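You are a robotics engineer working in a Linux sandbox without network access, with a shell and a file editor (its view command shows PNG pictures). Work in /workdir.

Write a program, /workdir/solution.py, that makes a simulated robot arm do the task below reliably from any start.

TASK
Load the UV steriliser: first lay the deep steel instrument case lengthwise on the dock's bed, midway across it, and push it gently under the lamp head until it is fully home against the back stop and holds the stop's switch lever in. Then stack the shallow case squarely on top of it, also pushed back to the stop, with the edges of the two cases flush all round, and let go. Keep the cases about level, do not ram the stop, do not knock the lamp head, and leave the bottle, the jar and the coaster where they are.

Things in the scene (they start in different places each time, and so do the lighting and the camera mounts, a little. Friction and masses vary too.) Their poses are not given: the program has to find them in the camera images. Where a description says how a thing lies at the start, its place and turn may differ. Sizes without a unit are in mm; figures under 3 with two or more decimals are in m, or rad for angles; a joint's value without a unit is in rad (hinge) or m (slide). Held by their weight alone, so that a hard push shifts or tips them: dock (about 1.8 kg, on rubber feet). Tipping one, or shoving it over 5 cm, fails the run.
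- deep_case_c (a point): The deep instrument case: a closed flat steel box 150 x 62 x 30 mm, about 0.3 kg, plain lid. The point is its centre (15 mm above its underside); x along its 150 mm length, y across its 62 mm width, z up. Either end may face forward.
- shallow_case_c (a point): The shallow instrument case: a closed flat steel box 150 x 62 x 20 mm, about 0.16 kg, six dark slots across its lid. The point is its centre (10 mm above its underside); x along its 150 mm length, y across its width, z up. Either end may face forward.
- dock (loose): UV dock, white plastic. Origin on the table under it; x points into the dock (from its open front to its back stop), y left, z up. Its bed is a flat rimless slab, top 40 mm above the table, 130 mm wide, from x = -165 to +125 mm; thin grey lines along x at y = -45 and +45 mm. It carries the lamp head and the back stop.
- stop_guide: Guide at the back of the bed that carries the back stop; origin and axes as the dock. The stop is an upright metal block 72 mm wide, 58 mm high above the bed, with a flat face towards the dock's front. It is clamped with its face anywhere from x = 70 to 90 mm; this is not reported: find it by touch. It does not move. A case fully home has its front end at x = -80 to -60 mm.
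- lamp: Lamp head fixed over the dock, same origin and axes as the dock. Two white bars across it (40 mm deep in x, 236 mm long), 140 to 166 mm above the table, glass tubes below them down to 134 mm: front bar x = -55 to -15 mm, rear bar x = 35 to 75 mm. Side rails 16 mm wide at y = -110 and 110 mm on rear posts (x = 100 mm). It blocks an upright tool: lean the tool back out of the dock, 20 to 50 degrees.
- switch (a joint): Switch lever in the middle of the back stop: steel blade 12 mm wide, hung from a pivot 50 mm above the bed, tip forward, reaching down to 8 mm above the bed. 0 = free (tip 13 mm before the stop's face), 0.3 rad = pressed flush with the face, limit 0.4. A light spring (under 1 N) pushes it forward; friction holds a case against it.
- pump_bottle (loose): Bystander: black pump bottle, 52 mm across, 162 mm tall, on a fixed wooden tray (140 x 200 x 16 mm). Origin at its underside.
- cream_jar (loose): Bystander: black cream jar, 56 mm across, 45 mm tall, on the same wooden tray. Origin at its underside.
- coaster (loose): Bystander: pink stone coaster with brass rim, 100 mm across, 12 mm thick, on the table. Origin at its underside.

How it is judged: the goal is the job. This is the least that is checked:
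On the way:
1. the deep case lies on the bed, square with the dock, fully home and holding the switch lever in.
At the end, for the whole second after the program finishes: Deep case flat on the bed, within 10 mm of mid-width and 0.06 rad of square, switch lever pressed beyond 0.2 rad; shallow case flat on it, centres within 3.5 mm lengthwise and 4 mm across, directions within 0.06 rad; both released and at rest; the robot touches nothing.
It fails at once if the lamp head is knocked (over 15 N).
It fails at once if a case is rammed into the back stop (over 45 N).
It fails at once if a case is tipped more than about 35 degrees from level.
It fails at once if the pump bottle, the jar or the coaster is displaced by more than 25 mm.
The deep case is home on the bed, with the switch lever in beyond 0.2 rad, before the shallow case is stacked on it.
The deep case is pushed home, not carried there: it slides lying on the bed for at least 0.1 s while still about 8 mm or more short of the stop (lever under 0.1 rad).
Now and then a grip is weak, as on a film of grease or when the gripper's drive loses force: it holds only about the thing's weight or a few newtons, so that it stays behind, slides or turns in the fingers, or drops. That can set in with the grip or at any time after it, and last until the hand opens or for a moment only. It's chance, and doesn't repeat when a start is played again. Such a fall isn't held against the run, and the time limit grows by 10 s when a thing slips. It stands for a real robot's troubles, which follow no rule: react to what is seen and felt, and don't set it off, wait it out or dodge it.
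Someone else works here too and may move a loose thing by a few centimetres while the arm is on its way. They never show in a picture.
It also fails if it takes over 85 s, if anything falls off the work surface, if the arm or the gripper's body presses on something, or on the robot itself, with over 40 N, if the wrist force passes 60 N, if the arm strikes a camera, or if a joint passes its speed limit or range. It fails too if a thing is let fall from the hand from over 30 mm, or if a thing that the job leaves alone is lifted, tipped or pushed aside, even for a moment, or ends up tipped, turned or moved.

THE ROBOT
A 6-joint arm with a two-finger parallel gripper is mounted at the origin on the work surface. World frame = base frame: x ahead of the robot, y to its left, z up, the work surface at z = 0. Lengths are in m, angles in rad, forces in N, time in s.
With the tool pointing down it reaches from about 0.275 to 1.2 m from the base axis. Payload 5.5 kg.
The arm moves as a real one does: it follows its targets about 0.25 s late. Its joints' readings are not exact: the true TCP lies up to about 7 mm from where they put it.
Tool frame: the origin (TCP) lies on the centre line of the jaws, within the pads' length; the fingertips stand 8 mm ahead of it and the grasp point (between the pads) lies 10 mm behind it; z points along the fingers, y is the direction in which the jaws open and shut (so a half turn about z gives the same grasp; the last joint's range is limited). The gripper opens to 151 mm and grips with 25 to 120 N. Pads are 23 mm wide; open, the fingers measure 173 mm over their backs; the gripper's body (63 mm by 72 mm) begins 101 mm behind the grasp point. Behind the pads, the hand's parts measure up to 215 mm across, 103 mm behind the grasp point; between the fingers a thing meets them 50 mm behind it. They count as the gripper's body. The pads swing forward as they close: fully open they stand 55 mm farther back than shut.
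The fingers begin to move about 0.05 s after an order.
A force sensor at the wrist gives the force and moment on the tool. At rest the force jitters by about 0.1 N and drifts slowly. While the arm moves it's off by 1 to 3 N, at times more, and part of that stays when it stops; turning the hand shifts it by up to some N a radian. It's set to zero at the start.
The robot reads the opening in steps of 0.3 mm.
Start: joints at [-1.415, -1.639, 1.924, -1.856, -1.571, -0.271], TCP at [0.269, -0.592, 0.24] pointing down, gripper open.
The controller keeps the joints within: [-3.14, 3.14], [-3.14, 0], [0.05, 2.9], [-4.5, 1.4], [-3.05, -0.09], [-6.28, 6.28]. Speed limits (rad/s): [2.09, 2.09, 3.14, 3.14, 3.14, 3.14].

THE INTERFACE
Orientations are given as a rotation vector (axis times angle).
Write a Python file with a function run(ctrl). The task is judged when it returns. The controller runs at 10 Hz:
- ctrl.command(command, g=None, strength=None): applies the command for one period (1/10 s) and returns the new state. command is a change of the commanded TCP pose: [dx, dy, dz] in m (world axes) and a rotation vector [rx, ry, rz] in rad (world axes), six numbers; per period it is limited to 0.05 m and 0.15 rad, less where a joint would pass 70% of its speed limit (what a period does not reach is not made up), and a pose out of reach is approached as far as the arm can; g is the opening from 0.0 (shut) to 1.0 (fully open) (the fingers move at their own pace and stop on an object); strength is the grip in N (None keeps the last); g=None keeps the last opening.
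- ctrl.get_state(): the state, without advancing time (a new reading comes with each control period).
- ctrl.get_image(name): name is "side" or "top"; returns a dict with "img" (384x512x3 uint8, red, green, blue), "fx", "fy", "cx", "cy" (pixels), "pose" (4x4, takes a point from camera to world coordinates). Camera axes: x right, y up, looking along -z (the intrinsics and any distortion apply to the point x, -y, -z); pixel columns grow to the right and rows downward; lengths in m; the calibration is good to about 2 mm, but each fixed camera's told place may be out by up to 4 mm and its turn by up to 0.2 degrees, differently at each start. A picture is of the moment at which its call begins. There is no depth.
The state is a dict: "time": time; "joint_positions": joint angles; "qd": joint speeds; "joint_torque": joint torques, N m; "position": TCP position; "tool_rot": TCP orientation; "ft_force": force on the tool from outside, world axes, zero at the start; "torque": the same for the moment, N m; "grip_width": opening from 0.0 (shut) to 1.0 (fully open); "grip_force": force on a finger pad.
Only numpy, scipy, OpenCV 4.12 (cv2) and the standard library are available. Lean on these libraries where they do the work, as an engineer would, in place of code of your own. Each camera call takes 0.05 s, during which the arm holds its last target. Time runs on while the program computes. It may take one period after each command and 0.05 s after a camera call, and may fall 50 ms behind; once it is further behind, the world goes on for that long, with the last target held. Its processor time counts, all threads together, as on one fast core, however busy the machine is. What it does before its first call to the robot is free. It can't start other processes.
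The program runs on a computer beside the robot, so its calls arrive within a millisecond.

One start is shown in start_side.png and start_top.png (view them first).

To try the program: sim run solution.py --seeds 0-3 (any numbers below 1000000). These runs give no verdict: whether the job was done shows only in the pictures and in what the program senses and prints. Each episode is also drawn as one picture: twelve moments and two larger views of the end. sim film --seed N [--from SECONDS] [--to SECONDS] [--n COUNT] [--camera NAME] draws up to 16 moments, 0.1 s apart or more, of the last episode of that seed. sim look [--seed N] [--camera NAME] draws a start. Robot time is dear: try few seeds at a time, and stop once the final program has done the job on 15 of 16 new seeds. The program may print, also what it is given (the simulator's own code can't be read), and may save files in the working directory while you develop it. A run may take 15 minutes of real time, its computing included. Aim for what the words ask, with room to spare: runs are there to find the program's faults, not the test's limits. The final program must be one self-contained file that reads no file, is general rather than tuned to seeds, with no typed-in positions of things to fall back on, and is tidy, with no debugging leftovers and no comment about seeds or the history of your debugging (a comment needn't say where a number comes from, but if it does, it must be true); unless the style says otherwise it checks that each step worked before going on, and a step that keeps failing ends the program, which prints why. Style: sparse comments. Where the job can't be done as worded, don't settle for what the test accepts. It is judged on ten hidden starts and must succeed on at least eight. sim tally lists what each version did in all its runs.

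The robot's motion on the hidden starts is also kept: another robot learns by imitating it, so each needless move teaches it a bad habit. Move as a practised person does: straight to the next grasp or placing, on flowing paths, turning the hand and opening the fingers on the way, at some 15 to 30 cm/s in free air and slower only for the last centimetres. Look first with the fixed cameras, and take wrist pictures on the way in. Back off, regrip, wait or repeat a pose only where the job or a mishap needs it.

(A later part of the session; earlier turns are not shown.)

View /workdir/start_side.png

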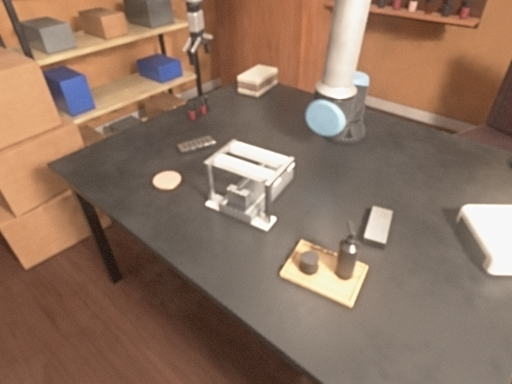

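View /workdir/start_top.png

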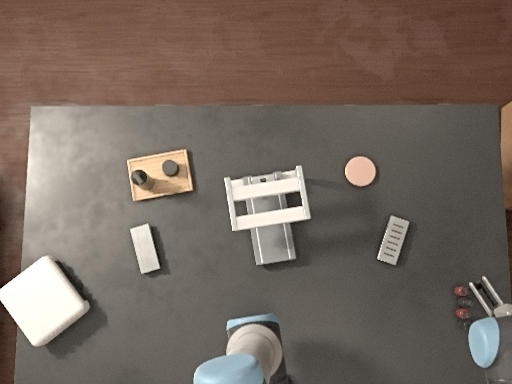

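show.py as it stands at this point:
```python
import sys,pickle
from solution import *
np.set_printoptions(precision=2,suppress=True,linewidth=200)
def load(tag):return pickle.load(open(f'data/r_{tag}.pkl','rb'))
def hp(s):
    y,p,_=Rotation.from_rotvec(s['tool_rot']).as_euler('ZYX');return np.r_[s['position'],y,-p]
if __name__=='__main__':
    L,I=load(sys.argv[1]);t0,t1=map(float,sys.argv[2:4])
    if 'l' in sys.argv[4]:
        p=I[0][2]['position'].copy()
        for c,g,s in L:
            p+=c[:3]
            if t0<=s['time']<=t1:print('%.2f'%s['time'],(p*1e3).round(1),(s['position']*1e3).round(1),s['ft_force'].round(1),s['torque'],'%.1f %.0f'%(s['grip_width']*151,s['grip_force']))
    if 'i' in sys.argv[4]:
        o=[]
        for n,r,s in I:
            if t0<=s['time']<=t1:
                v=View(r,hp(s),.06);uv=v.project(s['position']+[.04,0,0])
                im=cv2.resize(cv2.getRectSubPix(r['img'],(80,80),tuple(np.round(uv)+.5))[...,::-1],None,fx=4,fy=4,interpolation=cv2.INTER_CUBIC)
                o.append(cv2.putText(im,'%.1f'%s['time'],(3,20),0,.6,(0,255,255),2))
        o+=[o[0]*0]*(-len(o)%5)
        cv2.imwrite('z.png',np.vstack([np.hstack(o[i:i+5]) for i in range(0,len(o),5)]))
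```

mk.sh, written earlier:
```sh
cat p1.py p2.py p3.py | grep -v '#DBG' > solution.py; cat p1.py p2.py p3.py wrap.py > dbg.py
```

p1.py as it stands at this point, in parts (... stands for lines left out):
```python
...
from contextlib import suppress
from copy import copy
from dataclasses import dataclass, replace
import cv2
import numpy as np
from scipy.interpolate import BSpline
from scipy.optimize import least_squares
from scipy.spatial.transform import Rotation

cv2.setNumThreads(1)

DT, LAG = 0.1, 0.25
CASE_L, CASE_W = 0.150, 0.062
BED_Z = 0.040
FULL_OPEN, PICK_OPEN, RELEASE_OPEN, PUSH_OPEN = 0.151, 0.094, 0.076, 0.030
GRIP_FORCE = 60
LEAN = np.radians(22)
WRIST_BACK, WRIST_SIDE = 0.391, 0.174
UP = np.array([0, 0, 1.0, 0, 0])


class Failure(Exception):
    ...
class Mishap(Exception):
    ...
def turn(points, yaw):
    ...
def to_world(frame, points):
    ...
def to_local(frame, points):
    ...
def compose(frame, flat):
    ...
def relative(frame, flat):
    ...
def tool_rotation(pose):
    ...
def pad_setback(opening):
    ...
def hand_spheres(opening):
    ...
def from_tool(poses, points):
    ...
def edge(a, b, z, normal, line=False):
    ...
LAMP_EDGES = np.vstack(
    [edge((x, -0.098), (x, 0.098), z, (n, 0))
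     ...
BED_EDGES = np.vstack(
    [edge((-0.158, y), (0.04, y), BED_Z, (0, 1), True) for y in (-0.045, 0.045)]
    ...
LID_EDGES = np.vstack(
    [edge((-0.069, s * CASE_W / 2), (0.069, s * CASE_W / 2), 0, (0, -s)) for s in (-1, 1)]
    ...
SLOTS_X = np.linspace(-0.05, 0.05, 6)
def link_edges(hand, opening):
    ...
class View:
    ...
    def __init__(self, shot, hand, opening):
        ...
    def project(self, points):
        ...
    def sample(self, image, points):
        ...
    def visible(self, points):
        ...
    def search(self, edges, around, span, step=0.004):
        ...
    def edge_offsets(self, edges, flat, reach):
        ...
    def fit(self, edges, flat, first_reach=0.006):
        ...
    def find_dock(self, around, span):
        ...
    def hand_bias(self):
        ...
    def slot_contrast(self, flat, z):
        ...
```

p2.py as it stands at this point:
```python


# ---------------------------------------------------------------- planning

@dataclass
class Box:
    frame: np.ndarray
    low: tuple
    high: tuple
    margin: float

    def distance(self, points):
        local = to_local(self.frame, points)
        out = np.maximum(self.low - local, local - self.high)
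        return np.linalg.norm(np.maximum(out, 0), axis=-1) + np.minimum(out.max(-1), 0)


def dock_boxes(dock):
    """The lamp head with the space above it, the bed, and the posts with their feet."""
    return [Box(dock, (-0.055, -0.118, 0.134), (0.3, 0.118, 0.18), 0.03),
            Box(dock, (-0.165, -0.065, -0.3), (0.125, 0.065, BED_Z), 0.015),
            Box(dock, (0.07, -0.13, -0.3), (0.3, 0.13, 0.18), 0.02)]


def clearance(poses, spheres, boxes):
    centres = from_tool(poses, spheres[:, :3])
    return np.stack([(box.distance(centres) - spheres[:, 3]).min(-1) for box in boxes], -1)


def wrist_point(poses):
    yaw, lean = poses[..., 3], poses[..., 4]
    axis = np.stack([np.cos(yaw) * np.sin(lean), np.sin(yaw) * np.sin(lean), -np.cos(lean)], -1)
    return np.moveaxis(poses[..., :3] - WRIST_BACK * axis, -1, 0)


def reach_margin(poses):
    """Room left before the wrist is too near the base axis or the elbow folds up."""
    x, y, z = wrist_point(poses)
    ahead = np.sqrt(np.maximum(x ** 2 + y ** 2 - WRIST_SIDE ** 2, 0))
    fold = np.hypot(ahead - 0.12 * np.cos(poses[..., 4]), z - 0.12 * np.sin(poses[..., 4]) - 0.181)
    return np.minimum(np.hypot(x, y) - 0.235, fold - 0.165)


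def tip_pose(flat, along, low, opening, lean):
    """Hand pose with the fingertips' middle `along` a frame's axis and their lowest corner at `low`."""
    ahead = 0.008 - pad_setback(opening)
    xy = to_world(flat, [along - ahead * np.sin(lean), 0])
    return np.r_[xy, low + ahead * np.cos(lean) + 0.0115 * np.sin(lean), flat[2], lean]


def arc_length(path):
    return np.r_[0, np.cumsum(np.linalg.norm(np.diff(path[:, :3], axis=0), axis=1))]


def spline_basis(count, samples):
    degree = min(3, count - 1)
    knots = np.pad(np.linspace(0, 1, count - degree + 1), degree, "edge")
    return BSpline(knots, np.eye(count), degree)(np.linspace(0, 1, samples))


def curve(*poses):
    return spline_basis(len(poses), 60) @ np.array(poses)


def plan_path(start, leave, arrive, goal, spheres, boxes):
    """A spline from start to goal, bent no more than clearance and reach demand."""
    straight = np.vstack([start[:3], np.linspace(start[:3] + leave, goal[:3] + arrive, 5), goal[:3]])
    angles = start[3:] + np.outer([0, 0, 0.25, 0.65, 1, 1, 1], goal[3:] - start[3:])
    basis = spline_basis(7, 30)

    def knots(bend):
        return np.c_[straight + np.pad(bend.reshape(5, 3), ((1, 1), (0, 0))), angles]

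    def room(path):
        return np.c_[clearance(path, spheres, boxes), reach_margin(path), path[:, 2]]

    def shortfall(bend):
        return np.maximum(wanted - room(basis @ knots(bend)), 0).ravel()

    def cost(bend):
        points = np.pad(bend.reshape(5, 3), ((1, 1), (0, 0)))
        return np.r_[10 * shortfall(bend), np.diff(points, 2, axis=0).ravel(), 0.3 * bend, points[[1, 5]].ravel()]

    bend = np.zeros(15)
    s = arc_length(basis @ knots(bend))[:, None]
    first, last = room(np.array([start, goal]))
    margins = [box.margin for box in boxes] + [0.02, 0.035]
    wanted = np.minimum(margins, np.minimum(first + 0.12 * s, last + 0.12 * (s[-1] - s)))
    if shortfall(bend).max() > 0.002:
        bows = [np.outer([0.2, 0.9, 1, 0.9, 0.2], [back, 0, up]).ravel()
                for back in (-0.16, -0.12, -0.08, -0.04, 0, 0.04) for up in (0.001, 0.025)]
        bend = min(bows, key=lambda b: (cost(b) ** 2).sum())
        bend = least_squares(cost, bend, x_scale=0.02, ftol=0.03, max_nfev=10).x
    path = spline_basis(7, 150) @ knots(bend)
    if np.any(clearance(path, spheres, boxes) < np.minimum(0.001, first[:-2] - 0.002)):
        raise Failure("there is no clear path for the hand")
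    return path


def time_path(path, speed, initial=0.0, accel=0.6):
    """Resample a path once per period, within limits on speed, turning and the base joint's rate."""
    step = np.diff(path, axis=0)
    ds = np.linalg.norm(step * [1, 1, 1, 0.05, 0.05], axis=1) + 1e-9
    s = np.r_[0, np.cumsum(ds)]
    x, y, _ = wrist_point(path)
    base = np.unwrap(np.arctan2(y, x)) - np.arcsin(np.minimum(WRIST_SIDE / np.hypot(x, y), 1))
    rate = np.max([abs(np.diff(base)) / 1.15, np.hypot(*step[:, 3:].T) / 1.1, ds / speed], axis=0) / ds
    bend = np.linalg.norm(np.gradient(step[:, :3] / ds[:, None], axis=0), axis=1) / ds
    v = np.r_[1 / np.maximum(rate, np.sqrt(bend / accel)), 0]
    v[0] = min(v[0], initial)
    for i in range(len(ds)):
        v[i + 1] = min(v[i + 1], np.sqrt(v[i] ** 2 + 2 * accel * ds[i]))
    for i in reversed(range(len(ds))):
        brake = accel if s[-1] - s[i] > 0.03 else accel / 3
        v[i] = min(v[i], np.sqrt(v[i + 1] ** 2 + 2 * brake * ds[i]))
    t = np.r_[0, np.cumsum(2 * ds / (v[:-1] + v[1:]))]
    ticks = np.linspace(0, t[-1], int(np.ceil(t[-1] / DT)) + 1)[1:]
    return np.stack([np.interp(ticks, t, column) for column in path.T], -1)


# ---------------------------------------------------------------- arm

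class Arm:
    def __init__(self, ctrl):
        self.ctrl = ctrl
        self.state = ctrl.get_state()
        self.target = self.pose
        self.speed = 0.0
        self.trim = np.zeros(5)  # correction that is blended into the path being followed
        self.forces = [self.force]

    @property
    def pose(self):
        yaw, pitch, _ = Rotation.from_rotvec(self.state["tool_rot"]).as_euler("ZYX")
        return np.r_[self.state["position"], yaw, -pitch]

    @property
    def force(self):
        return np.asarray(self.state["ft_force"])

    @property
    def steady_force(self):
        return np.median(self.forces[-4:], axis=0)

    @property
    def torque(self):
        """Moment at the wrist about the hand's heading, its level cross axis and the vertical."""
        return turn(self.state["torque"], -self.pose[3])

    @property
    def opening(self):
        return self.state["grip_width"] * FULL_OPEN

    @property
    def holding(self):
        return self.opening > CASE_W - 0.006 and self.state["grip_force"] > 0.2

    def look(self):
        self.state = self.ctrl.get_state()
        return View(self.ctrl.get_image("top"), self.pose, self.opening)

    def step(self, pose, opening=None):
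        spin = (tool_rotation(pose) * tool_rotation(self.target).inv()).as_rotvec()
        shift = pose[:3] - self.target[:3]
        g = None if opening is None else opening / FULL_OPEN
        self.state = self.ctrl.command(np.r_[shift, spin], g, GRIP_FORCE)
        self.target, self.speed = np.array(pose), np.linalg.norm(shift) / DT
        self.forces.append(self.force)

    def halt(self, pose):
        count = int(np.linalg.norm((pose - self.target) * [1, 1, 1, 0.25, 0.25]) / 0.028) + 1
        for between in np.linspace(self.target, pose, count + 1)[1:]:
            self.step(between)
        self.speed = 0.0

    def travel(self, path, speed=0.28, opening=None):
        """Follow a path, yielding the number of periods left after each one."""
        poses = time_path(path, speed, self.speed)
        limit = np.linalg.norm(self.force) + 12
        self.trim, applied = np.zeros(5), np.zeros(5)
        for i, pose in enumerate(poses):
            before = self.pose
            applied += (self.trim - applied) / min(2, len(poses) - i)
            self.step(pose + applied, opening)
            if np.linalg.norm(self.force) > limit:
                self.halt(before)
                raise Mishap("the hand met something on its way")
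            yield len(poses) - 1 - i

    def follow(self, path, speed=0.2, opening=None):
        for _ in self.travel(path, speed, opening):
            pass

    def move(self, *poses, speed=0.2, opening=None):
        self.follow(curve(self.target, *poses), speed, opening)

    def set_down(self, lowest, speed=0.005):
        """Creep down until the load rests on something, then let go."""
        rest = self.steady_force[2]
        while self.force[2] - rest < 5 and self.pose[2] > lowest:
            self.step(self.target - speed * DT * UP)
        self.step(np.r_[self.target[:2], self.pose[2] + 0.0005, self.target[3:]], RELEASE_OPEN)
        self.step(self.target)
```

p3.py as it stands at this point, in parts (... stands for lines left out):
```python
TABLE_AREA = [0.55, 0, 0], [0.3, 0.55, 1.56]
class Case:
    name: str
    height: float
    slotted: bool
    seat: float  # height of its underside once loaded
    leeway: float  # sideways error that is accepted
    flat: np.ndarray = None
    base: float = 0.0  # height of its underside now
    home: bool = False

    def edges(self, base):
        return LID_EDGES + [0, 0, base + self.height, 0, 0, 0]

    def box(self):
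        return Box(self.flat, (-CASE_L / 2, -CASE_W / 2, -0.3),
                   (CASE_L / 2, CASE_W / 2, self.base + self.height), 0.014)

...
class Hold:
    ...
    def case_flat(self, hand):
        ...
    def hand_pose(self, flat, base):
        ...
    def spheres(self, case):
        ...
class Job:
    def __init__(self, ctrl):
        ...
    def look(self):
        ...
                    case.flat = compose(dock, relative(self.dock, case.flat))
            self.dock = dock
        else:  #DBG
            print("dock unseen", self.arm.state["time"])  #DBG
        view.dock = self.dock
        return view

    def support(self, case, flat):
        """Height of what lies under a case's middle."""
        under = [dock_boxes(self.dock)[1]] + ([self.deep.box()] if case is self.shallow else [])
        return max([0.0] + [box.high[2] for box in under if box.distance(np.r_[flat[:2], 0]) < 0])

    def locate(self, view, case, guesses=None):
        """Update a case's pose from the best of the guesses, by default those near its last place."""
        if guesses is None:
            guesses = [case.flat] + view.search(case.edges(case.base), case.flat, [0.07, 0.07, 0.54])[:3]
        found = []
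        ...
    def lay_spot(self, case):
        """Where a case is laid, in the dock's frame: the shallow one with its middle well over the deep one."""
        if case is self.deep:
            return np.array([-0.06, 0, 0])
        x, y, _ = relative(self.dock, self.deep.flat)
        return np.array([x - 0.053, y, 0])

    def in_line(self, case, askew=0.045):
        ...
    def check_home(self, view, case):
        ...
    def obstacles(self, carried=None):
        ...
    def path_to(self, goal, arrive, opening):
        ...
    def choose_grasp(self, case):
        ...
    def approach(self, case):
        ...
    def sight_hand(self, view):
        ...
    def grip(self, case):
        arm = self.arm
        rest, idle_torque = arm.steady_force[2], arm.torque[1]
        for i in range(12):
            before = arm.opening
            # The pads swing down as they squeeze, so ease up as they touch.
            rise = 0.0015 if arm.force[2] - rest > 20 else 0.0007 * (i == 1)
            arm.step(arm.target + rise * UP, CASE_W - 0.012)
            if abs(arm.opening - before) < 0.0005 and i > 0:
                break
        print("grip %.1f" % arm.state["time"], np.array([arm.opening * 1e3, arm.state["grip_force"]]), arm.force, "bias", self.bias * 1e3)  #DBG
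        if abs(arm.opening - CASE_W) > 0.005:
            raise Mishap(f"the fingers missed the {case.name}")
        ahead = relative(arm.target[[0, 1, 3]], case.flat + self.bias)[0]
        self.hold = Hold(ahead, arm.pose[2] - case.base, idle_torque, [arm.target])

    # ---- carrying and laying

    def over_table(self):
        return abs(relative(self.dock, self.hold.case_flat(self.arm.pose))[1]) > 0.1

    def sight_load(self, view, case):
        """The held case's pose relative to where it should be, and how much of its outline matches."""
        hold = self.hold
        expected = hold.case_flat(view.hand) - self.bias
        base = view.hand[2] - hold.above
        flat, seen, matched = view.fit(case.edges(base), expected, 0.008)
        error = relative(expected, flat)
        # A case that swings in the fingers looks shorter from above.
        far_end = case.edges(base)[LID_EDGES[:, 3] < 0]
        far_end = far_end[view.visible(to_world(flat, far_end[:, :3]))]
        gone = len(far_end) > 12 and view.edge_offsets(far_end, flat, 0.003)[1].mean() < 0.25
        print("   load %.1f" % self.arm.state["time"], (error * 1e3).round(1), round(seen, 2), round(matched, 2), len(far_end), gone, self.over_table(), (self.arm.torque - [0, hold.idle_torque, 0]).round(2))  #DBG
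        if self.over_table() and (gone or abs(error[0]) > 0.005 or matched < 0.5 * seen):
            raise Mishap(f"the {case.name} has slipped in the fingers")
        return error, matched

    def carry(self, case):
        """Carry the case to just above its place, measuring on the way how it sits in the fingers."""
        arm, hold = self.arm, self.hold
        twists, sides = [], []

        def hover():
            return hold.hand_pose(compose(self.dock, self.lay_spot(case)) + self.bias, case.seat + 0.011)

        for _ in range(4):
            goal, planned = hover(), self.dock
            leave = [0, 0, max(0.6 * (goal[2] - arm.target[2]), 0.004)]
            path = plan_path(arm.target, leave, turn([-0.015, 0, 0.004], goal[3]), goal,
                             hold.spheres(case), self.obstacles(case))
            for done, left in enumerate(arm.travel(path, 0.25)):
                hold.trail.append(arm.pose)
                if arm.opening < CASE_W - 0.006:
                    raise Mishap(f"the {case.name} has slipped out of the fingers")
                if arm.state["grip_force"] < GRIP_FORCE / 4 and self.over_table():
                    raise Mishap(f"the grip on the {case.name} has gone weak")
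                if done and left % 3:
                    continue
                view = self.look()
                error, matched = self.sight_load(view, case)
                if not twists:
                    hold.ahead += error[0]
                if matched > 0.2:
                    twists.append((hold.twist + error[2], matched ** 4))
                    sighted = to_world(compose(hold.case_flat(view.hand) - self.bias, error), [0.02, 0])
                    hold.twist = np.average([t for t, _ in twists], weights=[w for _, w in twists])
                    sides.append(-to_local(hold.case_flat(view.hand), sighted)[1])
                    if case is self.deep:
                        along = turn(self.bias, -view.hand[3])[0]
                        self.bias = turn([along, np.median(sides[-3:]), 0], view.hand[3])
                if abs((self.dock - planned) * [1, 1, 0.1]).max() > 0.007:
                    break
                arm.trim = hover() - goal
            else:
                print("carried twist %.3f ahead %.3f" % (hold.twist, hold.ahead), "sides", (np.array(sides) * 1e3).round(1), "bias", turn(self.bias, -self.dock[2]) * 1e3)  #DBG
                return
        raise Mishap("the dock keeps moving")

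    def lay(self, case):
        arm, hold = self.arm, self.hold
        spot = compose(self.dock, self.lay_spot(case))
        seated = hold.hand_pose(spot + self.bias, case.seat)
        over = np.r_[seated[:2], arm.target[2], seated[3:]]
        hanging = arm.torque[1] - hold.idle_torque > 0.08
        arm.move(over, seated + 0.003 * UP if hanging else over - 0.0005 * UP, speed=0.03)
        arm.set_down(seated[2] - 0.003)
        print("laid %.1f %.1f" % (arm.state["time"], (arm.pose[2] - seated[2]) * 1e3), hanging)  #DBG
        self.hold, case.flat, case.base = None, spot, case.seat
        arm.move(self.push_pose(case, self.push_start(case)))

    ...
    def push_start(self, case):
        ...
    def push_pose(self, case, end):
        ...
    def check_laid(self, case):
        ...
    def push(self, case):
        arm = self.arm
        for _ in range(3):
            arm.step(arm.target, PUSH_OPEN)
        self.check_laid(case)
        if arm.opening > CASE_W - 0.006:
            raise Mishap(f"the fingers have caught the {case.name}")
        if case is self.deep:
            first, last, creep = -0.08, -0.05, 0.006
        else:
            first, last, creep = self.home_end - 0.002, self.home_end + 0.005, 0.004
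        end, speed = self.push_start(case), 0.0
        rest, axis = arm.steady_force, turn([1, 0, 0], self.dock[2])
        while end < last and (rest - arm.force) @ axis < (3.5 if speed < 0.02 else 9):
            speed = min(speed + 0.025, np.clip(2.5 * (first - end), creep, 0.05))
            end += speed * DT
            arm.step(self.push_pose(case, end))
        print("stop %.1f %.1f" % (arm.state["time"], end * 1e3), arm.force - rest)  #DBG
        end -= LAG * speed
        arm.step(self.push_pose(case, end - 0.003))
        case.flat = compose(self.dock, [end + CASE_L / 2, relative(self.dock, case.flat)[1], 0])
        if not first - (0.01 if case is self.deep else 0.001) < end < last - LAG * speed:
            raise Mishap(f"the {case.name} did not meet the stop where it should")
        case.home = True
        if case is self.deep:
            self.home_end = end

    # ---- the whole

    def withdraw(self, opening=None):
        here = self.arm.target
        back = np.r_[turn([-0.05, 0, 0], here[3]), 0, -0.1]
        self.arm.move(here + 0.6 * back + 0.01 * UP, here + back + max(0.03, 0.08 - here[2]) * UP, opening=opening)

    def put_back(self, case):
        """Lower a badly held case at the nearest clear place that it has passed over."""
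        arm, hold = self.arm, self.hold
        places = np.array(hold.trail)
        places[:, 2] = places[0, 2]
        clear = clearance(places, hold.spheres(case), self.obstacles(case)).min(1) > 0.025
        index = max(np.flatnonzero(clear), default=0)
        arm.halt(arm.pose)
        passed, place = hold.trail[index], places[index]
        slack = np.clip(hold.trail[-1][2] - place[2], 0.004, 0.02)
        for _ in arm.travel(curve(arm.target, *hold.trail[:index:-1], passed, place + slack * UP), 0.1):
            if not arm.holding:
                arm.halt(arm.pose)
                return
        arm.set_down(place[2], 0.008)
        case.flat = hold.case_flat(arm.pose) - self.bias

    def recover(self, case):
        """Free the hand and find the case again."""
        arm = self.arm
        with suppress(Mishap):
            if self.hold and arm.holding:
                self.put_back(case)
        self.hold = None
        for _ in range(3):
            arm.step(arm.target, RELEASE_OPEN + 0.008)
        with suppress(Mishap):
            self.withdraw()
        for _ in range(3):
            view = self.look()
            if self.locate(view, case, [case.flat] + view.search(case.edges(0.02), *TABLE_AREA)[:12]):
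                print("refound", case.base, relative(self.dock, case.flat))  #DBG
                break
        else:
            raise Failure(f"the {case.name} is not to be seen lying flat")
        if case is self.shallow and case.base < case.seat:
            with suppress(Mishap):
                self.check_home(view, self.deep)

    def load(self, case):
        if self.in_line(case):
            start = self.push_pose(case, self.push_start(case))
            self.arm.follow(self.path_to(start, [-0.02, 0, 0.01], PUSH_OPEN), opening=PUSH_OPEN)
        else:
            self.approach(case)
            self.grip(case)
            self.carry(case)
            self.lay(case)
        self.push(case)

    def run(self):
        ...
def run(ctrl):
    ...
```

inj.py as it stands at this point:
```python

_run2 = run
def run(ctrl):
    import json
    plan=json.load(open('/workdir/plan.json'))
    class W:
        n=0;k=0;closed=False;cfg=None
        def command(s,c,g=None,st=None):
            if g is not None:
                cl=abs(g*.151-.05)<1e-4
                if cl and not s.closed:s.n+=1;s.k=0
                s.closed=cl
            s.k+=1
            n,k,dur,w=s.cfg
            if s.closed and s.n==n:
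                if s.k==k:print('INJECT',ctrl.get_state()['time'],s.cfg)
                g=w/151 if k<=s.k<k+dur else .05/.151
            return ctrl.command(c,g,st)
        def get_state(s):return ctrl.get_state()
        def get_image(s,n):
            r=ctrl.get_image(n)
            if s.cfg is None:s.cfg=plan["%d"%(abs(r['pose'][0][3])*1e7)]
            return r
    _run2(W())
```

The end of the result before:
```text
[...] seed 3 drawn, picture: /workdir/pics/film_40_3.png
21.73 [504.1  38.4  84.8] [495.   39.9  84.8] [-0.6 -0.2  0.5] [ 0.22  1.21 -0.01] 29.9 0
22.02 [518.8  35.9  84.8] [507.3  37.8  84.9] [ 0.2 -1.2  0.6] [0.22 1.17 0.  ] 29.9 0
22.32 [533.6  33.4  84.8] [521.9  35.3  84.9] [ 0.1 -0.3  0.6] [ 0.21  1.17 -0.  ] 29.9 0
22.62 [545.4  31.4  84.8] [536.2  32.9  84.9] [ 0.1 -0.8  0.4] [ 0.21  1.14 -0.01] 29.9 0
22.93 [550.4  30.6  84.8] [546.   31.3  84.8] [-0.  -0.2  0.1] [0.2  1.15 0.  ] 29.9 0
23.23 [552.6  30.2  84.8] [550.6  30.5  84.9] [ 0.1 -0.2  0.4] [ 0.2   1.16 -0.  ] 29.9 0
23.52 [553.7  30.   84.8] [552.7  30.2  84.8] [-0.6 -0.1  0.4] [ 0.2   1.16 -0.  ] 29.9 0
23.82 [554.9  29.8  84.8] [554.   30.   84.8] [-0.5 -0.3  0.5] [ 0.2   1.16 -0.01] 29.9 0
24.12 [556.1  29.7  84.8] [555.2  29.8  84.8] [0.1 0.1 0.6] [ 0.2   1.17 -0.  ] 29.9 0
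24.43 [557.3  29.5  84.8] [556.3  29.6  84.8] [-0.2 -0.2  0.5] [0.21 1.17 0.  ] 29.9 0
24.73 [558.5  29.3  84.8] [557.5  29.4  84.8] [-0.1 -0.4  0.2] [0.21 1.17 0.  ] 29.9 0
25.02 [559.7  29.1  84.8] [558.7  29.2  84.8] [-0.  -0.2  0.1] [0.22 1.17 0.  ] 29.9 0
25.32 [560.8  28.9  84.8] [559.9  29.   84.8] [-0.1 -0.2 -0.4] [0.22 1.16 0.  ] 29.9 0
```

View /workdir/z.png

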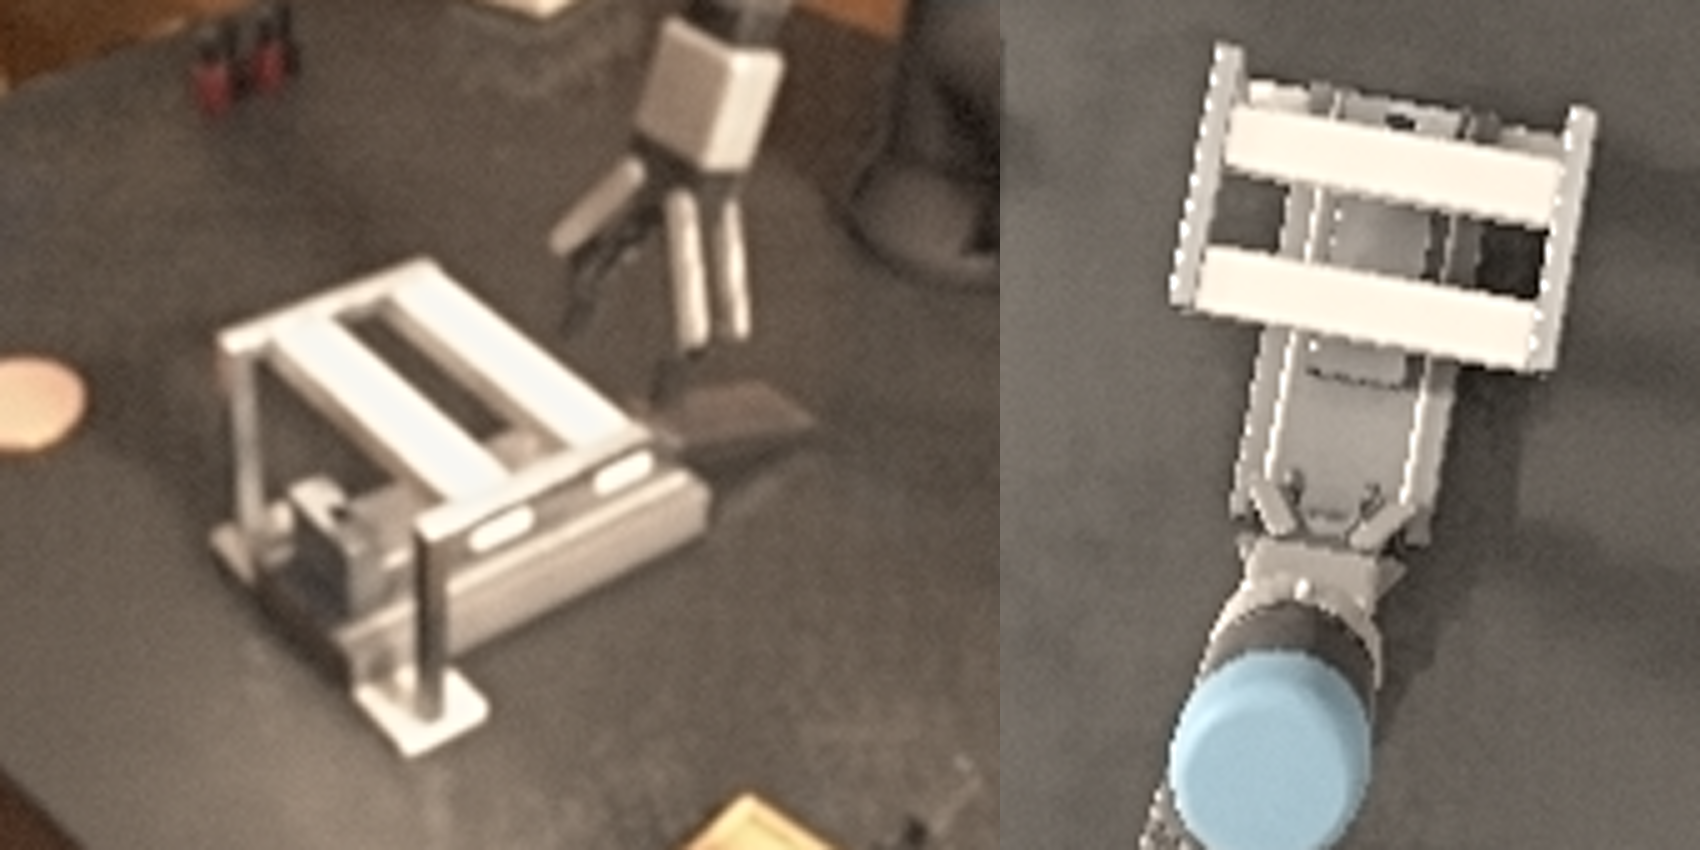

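```bash
cd /workdir; python3 - <<'E'
def rep(a,b):
    global s
    assert s.count(a)==1,a
    s=s.replace(a,b)
s=open('p1.py').read()
rep("RELEASE_OPEN, PUSH_OPEN = 0.151, 0.094, 0.076, 0.030","RELEASE_OPEN, GRIP_OPEN, PUSH_OPEN = 0.151, 0.094, 0.076, 0.056, 0.030")
open('p1.py','w').write(s)
s=open('p2.py').read()
rep("self.opening > CASE_W - 0.006 and","self.opening > GRIP_OPEN + 0.0015 and")
rep("while self.force[2] - rest < 5 and","while self.holding and self.force[2] - rest < 5 and")
open('p2.py','w').write(s)
s=open('p3.py').read()
rep("rise * UP, CASE_W - 0.012)","rise * UP, GRIP_OPEN)")
rep("if abs(arm.opening - CASE_W) > 0.005:","if not arm.holding or arm.opening > CASE_W + 0.005:")
rep("                if arm.opening < CASE_W - 0.006:\n","                if not arm.holding:\n")
rep("        if arm.opening > CASE_W - 0.006:\n","        if arm.holding:\n")
rep('''        hanging = arm.torque[1] - hold.idle_torque > 0.08
        arm.move(over, seated + 0.003 * UP if hanging else over - 0.0005 * UP, speed=0.03)
''','''        if arm.torque[1] - hold.idle_torque < 0.06:
            raise Mishap(f"the hand no longer bears the {case.name}")
        for _ in arm.travel(curve(arm.target, over, seated + 0.003 * UP), 0.03):
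            if not arm.holding:
                raise Mishap(f"the {case.name} has slipped out of the fingers")
''')
rep("* 1e3), hanging)","* 1e3))")
a=s.index("        for _ in range(3):\n            view = self.look()");b=s.index("        if case is self.shallow and case.base < case.seat:")
s=s[:a]+'''        for last_try in (False, True):
            view = self.look()
            if self.locate(view, case) or self.locate(view, case, view.search(case.edges(0.02), *TABLE_AREA)[:12]):
                print("refound", case.base, relative(self.dock, case.flat))  #DBG
                break
            if last_try:
                raise Failure(f"the {case.name} is not to be seen lying flat")
            self.step_aside()
'''+s[b:]
rep('''    def put_back(''','''    def step_aside(self):
        """Uncover what the hand hides from the camera."""
        x, y = to_local(self.dock, self.arm.target[:2])
        aside = to_world(self.dock, [min(x, -0.12), y + np.copysign(0.18, y)])
        with suppress(Mishap):
            self.arm.follow(self.path_to(np.r_[aside, 0.2, self.dock[2], 0.2], [0, 0, -0.01], PICK_OPEN))

    def put_back(''')
rep('''        with suppress(Mishap):
            self.withdraw()
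''','''        with suppress(Mishap):
            if arm.target[2] < 0.12:
                self.withdraw()
''')
rep('''            if self.hold and arm.holding:
''','''            if self.hold and arm.holding and not self.over_seat(case):
''')
rep('''    def sight_load(''','''    def over_seat(self, case):
        held = relative(self.dock, self.hold.case_flat(self.arm.pose) - self.bias)
        return np.linalg.norm((held - self.lay_spot(case))[:2]) < 0.012

    def sight_load(''')
open('p3.py','w').write(s)
E
sed -i 's/g\*.151-.05)/g*.151-.056)/; s#g=w/151 if k<=s.k<k+dur else .05/.151#g=w/151 if s.k==k else .056/.151 if s.k==k+dur else g#' inj.py; sh mk.sh
echo '{"3747310":[1,21,3,66],"3693747":[2,26,2,64],"3596986":[2,19,99,62.0]}' > plan.json
sim run loosen.py --seeds 0-2 > b4.txt; grep -v -e drawn -e printed -e '  load ' b4.txt | cut -c1-200
```

```text
seed 0: ran (35.01 s, 1.01 s of it while the program computed)
  peaks (forces smoothed over 0.04 s; joint_speed as a share of its limit): {'wrist_N': 14.51, 'joint_speed': 0.44}
    grip 5.3 [60.065 65.691] [-3.352 -0.613 11.392] bias [ 0. -6.  0.]
    INJECT 7.225 [1, 21, 3, 66]
    At 7.3 s: the deep case has slipped out of the fingers
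    refound 0.04 [-0.092  0.026  0.063]
    grip 13.4 [60.065 65.13 ] [-3.628  0.561  9.209] bias [ 0. -6.  0.]
    carried twist 0.003 ahead 0.031 sides [-4.6 -4.9] bias [ 1.11  -4.663  0.   ]
    laid 15.9 -0.1
    laid at [11.55   0.128 13.214]
    stop 22.2 -62.9 [-5.846  1.475  4.075]
    home deep case [12.04  -0.866 -3.23 ] vs felt [ 1.409 -0.866]
    grip 25.0 [59.506 63.816] [-3.564  1.532 13.873] bias [ 0.332 -3.941  0.   ]
    carried twist -0.014 ahead 0.044 sides [-5.6 -6.2 -5.8 -5.5 -5.  -4.1 -4.1] bias [ 1.105 -3.798  0.   ]
    laid 28.4 1.0
    laid at [  2.489  -0.257 -13.269]
    stop 32.6 -63.5 [-4.624  0.707  3.583]
    home shallow case [11.845  0.002  1.727] vs felt [1.325 0.868]
    Both cases are home.
    tag 3747310
seed 1: ran (25.82 s, 0.38 s of it while the program computed)
  peaks (forces smoothed over 0.04 s; joint_speed as a share of its limit): {'wrist_N': 12.57, 'joint_speed': 0.54}
    grip 3.9 [60.065 65.544] [-2.439  2.131 12.098] bias [  4. -12.   0.]
    carried twist -0.003 ahead 0.031 sides [-11.7 -11.7 -11.6 -11.3 -11.1 -10.8 -11.1] bias [  1.937 -11.102   0.   ]
    laid 7.6 0.9
    laid at [-2.371 -0.437 -6.183]
    stop 12.6 -71.3 [-9.611 -1.439  8.86 ]
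    home deep case [-1.062 -0.046  4.825] vs felt [-3.293 -0.046]
    grip 15.3 [59.785 64.548] [-2.093  0.329 12.024] bias [  3.869 -10.537   0.   ]
    INJECT 17.025 [2, 19, 99, 62.0]
    carried twist 0.034 ahead 0.032 sides [-4.3 -4.2 -3.6 -5.1 -7.  -9.3 -9.8] bias [  1.94  -11.056   0.   ]
    laid 19.2 -0.4
    laid at [  1.801   0.139 -23.331]
    stop 23.4 -72.7 [-4.291 -0.61   3.536]
    home shallow case [-1.581  0.324  0.234] vs felt [-2.926  0.369]
    Both cases are home.
    tag 3596986
seed 2: ran (36.53 s, 1.28 s of it while the program computed)
  peaks (forces smoothed over 0.04 s; joint_speed as a share of its limit): {'wrist_N': 20.63, 'joint_speed': 0.31}; upsets: ['deep_case was moved 19 mm at 2.0 s']
    moved 2.2833 8 [[ 0.017 -0.009 -0.001]
     [-0.    -0.     0.   ]]
    grip 4.1 [60.065 64.521] [-2.578  1.315 12.755] bias [-4. -8.  0.]
    carried twist 0.006 ahead 0.033 sides [-4.9 -5.2 -5.1 -4.4 -3.9 -3.4 -2.6] bias [-2.676 -3.403  0.   ]
    laid 7.6 3.5
    laid at [-3.169 -0.275  2.808]
    stop 13.3 -67.1 [-9.038  1.879  7.776]
    home deep case [ 7.02   0.022 -3.187] vs felt [0.589 0.022]
    grip 16.2 [59.785 65.024] [-2.668 -1.052 12.199] bias [-3.205 -2.937  0.   ]
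    INJECT 18.7333 [2, 26, 2, 64]
    At 18.8 s: the shallow case has slipped out of the fingers
    refound 0.0 [-0.228  0.     0.007]
    home deep case [ 6.879 -0.02   8.553] vs felt [-0.141 -0.043]
    home deep case [6.862 0.097 3.481] vs felt [-0.016  0.117]
    grip 25.3 [60.344 63.876] [-3.091  0.902  7.97 ] bias [-3.217 -3.01   0.   ]
    dock jump 26.6833 [ 1.618 -0.248  0.615]
    dock jump 27.0333 [51.966 -8.672  1.292]
    dock jump 27.1833 [12.598 -2.054  0.875]
    dock jump 27.45 [ 9.833 -1.574 -1.509]
    dock jump 27.6833 [ 4.506 -0.621  2.235]
    dock jump 28.0333 [16.448 -2.563 -0.384]
    At 28.0 s: the dock keeps moving
    dock jump 35.0833 [18.343 -3.053  3.254]
    refound 0.0 [-0.306  0.001 -0.003]
    home deep case [41.694 33.635 57.797] vs felt [34.948 33.417]
    Stopped: there is no room to grasp the deep case
    tag 3693747
3 run
```

```bash
cd /workdir; python3 show.py 3693747 6.7 7.8 l; echo; python3 show.py 3693747 18.5 20.2 l; echo; python3 show.py 3693747 25.2 27.6 l; python3 show.py 3693747 18.2 28 i; sim film --seed 2 --from 18.7 --to 20.2 --n 6 --camera top
```

View /workdir/z.png

```text
6.78 [545.   31.5  70.5] [539.7  28.9  72.2] [ 0.8  0.1 -2.7] [0.33 1.52 0.03] 60.1 64
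6.93 [545.   31.5  68.4] [542.7  30.7  70.9] [ 0.3  0.1 -1.7] [0.3  1.51 0.01] 60.1 64
7.03 [545.   31.5  65.7] [543.7  31.1  69.9] [-0.1  0.2 -1.9] [ 0.28  1.52 -0.  ] 60.1 64
7.13 [545.   31.5  63.3] [544.3  31.4  68.2] [ 0.4 -0.1 -1.8] [0.28 1.53 0.  ] 60.1 64
7.23 [545.   31.5  62.5] [544.5  31.5  66.1] [-0.8 -0.1 -1.6] [ 0.27  1.53 -0.  ] 60.1 64
7.33 [545.   31.5  62. ] [544.9  31.5  64.7] [-1.7  0.3  2.5] [ 0.22  0.79 -0.  ] 60.1 65
7.43 [545.   31.5  61.5] [545.3  31.4  63.9] [-2.   0.2  5.7] [0.17 0.36 0.  ] 60.1 65
7.53 [545.   31.5  64.4] [545.3  31.4  63.1] [-0.2 -0.1  0.1] [0.22 1.21 0.  ] 66.5 0
7.63 [545.   31.5  64.4] [544.9  31.5  63. ] [-0.3 -0.1  0. ] [ 0.21  1.17 -0.  ] 76.0 0
7.73 [542.4  32.   64.2] [544.9  31.5  63.6] [-0.1 -0.2 -0.2] [ 0.21  1.13 -0.01] 76.0 0

18.58 [552.6  33.3 100.1] [545.4  52.  101.1] [ 0.   0.6 -1.5] [ 0.21  1.38 -0.02] 59.5 64
18.73 [555.9  30.4  98.7] [549.4  40.9 100.5] [ 0.6  0.2 -1.3] [ 0.21  1.37 -0.04] 59.5 64
18.83 [558.1  29.4  97.6] [552.1  36.1  99.8] [ 0.7  0.2 -0. ] [ 0.19  1.13 -0.02] 63.7 0
18.93 [558.1  29.4  97.6] [554.6  33.   99. ] [0.1 0.3 0.2] [ 0.2   1.15 -0.01] 70.4 0
19.03 [558.1  29.4  97.6] [556.3  31.2  98.4] [-0.3  0.2 -0.4] [ 0.22  1.13 -0.01] 83.8 0
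19.13 [558.1  29.4  97.6] [557.2  30.3  98. ] [-0.  -0.1 -0.2] [ 0.23  1.14 -0.02] 84.1 0
19.23 [555.5  29.9  98.5] [557.5  29.8  97.8] [-0.   0.1 -0.2] [ 0.23  1.13 -0.02] 84.1 0
19.33 [547.7  31.4 101.6] [556.7  29.8  98. ] [ 0.2  0.  -0.4] [ 0.24  1.11 -0.  ] 84.1 0
19.43 [535.9  33.8 107.3] [553.4  30.3  99.3] [ 0.2  0.4 -1.5] [ 0.23  1.09 -0.  ] 84.1 0
19.53 [526.9  35.5 112.8] [547.   31.6 102.1] [ 0.3 -0.4 -0.5] [ 0.22  1.06 -0.  ] 84.1 0
19.63 [520.1  36.9 117.7] [539.1  33.1 106.2] [ 0.4 -1.  -0.5] [ 0.22  1.04 -0.01] 84.1 0
19.73 [515.1  37.8 121.8] [531.4  34.6 111. ] [-0.3 -0.2  0.5] [0.22 1.01 0.01] 84.1 0
19.83 [511.7  38.5 125. ] [524.5  35.9 115.6] [-0.  -0.8 -0. ] [0.21 0.97 0.  ] 84.1 0
19.93 [509.7  38.9 126.9] [519.   37.  119.6] [ 0.   0.  -0.5] [0.2  0.93 0.  ] 84.1 0
20.03 [509.   39.  127.6] [514.9  37.8 122.9] [-0.4 -0.1  0.6] [0.2  0.92 0.  ] 84.1 0

25.28 [380.5  59.6  15.1] [381.   59.4  15.8] [-3.1  0.9  8. ] [0.31 1.09 0.06] 60.3 64
25.38 [380.1  59.7  18.7] [381.   59.4  15.9] [0.4 0.1 3.5] [0.17 0.48 0.05] 60.3 64
25.53 [379.   59.9  26.8] [380.1  59.7  16.9] [-0.3 -0.2 -1.6] [0.26 1.44 0.01] 60.3 64
25.63 [378.5  60.   41.4] [379.6  59.8  20.5] [-0.  -0.1 -1.9] [ 0.26  1.45 -0.  ] 60.3 64
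25.78 [381.1  59.7  59.3] [379.3  59.8  31.6] [ 0.1  0.1 -1.9] [0.25 1.47 0.01] 60.3 64
25.88 [387.6  58.6  71.7] [380.   59.7  41.9] [ 0.5 -0.2 -2. ] [0.26 1.49 0.  ] 60.3 64
25.98 [399.1  56.7  80.3] [383.   59.2  53.9] [-0.4 -0.5 -1.7] [0.26 1.49 0.  ] 60.3 64
26.13 [417.4  53.7  87.5] [391.8  57.7  69.7] [-1.4  0.5 -1.3] [0.27 1.49 0.01] 60.3 64
26.23 [440.4  49.8  94.7] [401.2  56.2  77.7] [-2.  -0.  -1.9] [0.28 1.59 0.01] 60.3 64
26.33 [464.2  45.7  99.8] [415.8  53.6  85.6] [-1.   1.1 -0.3] [ 0.26  1.52 -0.01] 60.3 64
26.48 [488.4  41.5 102.7] [442.5  48.9  95.1] [ 0.5 -0.2 -0.8] [ 0.24  1.41 -0.01] 60.3 64
26.58 [510.4  37.7 104.3] [460.7  45.8  99.2] [-0.1 -0.7 -2.8] [ 0.26  1.44 -0.  ] 60.3 64
26.68 [526.6  34.9 104.4] [480.2  42.4 102. ] [-5.1  2.1 -3.8] [0.6  2.65 0.04] 60.3 64
26.83 [538.4  32.8 103.5] [506.   38.2 103.1] [-0.4  0.5 -1.6] [0.33 1.31 0.04] 60.3 65
26.93 [547.4  31.2 101.9] [519.6  35.9 103.3] [-8.8  1.2 -4. ] [ 0.71  4.25 -0.01] 60.3 65
27.03 [554.   30.  100.1] [531.1  34.  102.6] [-8.1  1.5 -1.7] [0.67 4.   0.01] 60.3 65
27.18 [556.8  29.6 103.2] [544.1  31.7 100.9] [-7.8  1.2 -2.2] [ 0.67  4.04 -0.02] 60.3 65
27.45 [560.8  28.9 102.5] [553.7  30.2 101.4] [-8.7  0.9 -3.9] [ 0.71  4.52 -0.04] 60.3 65
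picture: /workdir/pics/part_2_2.png
```

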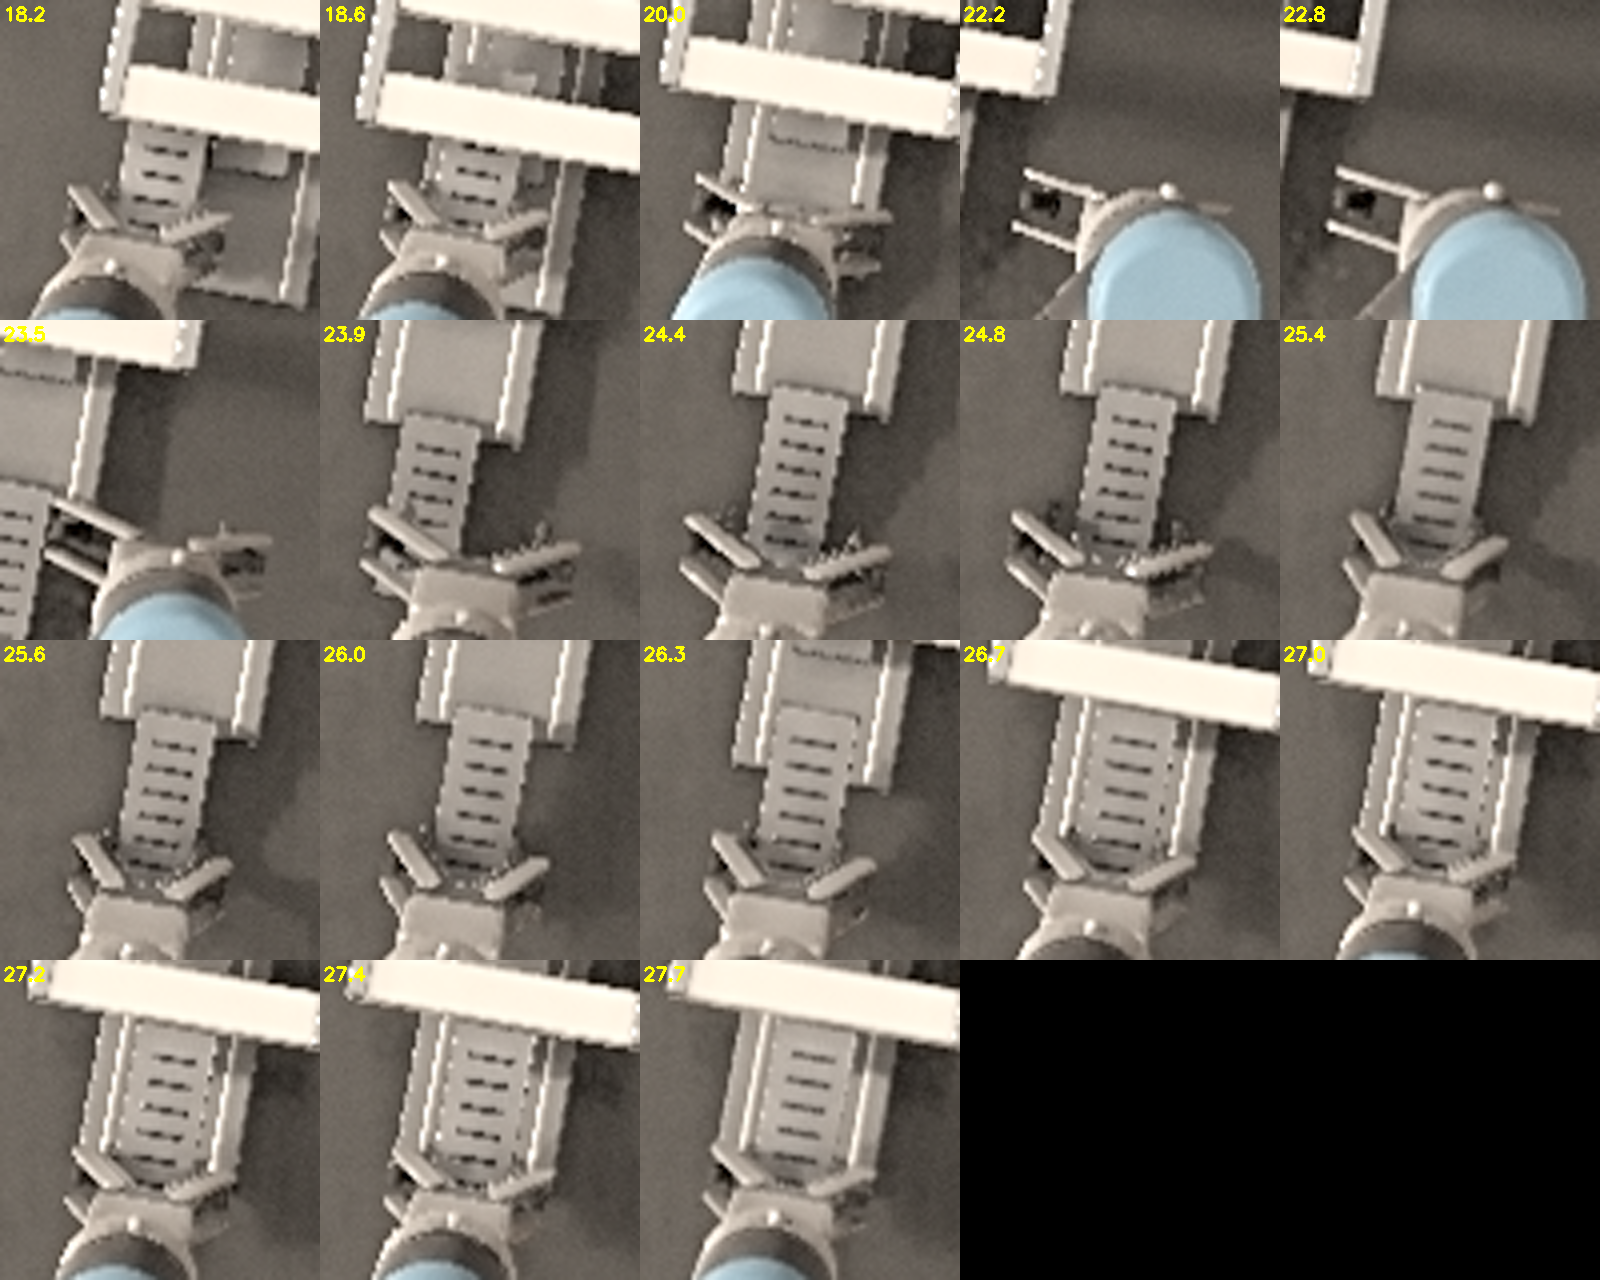

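```bash
cd /workdir; python3 - <<'E'
def rep(a,b):
    global s
    assert s.count(a)==1,a
    s=s.replace(a,b)
s=open('p2.py').read()
rep("        limit = np.linalg.norm(self.force) + 12\n","")
rep("            if np.linalg.norm(self.force) > limit:\n","            if i > 1 and self.bumped():\n")
rep("        self.forces = [self.force]\n","        self.forces, self.torques = [self.force], [self.torque]\n")
rep("        self.forces.append(self.force)\n","""        self.forces.append(self.force)
        self.torques.append(self.torque)

    def bumped(self):
        jolt = np.linalg.norm(self.torque - np.median(self.torques[-9:], axis=0))
        return np.linalg.norm(self.force) > 12 or (np.hypot(*self.force[:2]) > 4.5 and jolt > 1.0)
""")
open('p2.py','w').write(s)
s=open('p3.py').read()
rep("np.array([x - 0.053, y, 0])","np.array([min(x - 0.04, -0.036), y, 0])")
rep("    home: bool = False\n","    home: bool = False\n    origin: np.ndarray = None  # where it was first picked up\n")
rep('''    def support(self, case, flat):
        """Height of what lies under a case's middle."""
        under = [dock_boxes(self.dock)[1]] + ([self.deep.box()] if case is self.shallow else [])
        return max([0.0] + [box.high[2] for box in under if box.distance(np.r_[flat[:2], 0]) < 0])
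''','''    def support(self, case, place):
        """Height of what a case could rest on at a place."""
        under = [dock_boxes(self.dock)[1]] + ([self.deep.box()] if case is self.shallow else [])
        return max([0.0] + [box.high[2] for box in under if box.distance(np.r_[place[:2], 0]) < 0])

    def propped(self, case):
        return any(self.support(case, p) > case.base for p in to_world(case.flat, LID_EDGES[::4, :2]))
''')
rep("        self.hold = Hold(ahead, arm.pose[2] - case.base, idle_torque, [arm.target])\n","""        self.hold = Hold(ahead, arm.pose[2] - case.base, idle_torque, [arm.target])
        if case.origin is None:
            case.origin = case.flat
""")
a=s.index("        for _ in arm.travel(curve(arm.target, *hold.trail[:index:-1]");b=s.index("    def recover(")
s=s[:a]+'''        self.unload(case, curve(arm.target, *hold.trail[:index:-1], passed, place + slack * UP), place, 0.1)

    def lay_flat(self, case):
        """Take a case that was gripped while propped on an edge back to where it first lay."""
        place = self.hold.hand_pose(case.origin + self.bias, 0)
        path = plan_path(self.arm.target, [0, 0, 0.015], [0, 0, 0.015], place + 0.02 * UP,
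                         self.hold.spheres(case), self.obstacles(case))
        self.unload(case, path, place, 0.15)
        self.hold, case.base = None, 0.0

    def unload(self, case, path, place, speed):
        arm = self.arm
        for _ in arm.travel(path, speed):
            if not arm.holding:
                arm.halt(arm.pose)
                return
        arm.set_down(place[2], 0.008)
        case.flat = self.hold.case_flat(arm.pose) - self.bias

'''+s[b:]
rep('''            self.grip(case)
''','''            self.grip(case)
            if self.propped(case):
                self.lay_flat(case)
                raise Mishap(f"the {case.name} was not level and has been laid flat")
''')
rep("    def carry(self, case):","    def carry(self, case):")
open('p3.py','w').write(s)
E
sh mk.sh; python3 - <<'E'
from show import *
import glob
for f in glob.glob('data/r_*.pkl'):
    L,I=pickle.load(open(f,'rb'));T=np.array([turn(s['torque'],-hp(s)[3]) for c,g,s in L]);o=[]
    for i,(c,g,s) in enumerate(L):
        if np.linalg.norm(c[:3])>.0055:
            o.append((np.hypot(*s['ft_force'][:2]),np.linalg.norm(T[i]-np.median(T[max(i-8,0):i+1],0)),s['time']))
    o=np.array(o);print(f,o[:,:2].max(0),o[np.minimum(o[:,0]/4.5,o[:,1]).argmax()])
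E
python3 show.py 3693747 4 6.7 l | awk '{print $1,$(NF-1),$NF}' | tr '\n' ';'; echo
echo '{"3693747":[2,25,2,64]}' > plan.json
sim run loosen.py --seeds 2 > b5.txt; grep -v -e drawn -e printed -e '  load ' b5.txt | cut -c1-200
```

```text
data/r_3841854.pkl [3.14 0.38] [ 1.7   0.32 18.93]
data/r_3677599.pkl [3.3  0.79] [1.54 0.72 1.62]
data/r_3693862.pkl [3.14 0.67] [1.96 0.57 1.67]
data/r_3826371.pkl [2.74 0.71] [1.48 0.38 6.3 ]
data/r_3895224.pkl [3.28 0.68] [1.64 0.66 6.94]
data/r_3596986.pkl [3.65 0.75] [2.68 0.45 2.12]
data/r_3893995.pkl [2.77 0.42] [1.7  0.34 6.01]
data/r_3937072.pkl [3.42 0.48] [1.88 0.44 6.05]
data/r_3747310.pkl [2.61 0.69] [ 2.54  0.64 13.96]
data/r_3667124.pkl [2.98 0.46] [1.42 0.36 5.51]
data/r_3909823.pkl [2.61 0.5 ] [2.16 0.39 2.35]
data/r_3603445.pkl [2.67 0.54] [2.08 0.44 6.06]
data/r_3693747.pkl [11.33  3.34] [ 8.87  2.79 26.93]
4.08 60.1 65;4.18 60.1 64;4.33 60.1 64;4.48 60.1 64;4.58 60.1 64;4.68 60.1 64;4.83 60.1 64;4.93 60.1 64;5.03 60.1 64;5.18 60.1 64;5.28 60.1 64;5.38 60.1 64;5.53 60.1 64;5.63 60.1 64;5.73 60.1 64;5.88 60.1 64;5.98 60.1 64;6.08 60.1 64;6.23 60.1 64;6.33 60.1 64;6.43 60.1 64;6.58 60.1 64;6.68 60.1 64;
seed 2: ran (33.67 s, 1.02 s of it while the program computed)
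  peaks (forces smoothed over 0.04 s; joint_speed as a share of its limit): {'wrist_N': 19.38, 'joint_speed': 0.31}; upsets: ['deep_case was moved 19 mm at 2.0 s']
    moved 2.2833 8 [[ 0.017 -0.009 -0.001]
     [-0.    -0.     0.   ]]
    grip 4.1 [60.065 64.521] [-2.578  1.315 12.755] bias [-4. -8.  0.]
    carried twist 0.026 ahead 0.033 sides [-4.9 -4.9 -4.6 -4.1 -3.8 -3.5] bias [-2.658 -3.712  0.   ]
    laid 7.6 3.4
    laid at [ -4.552  -1.395 -20.648]
    stop 13.3 -67.1 [-10.06    2.019   8.672]
    home deep case [7.04  0.978 2.878] vs felt [0.609 0.978]
    grip 16.2 [59.785 63.936] [-2.862 -0.996 13.098] bias [-3.394 -4.187  0.   ]
    INJECT 18.6333 [2, 25, 2, 64]
    At 18.7 s: the shallow case has slipped out of the fingers
    refound 0.07 [-0.051  0.007  0.102]
    grip 24.8 [59.785 63.556] [-1.852 -0.072  7.115] bias [-3.394 -4.187  0.   ]
    carried twist 0.020 ahead 0.046 sides [-2.5 -2.5 -2.1 -2.6] bias [-2.656 -4.69   0.   ]
    laid 27.3 -0.0
    laid at [ 4.788 -1.803 -4.094]
    stop 31.2 -67.8 [-6.353  0.897  4.497]
    home shallow case [6.518 0.165 5.838] vs felt [ 0.282 -0.813]
    Both cases are home.
    tag 3693747
1 run
```

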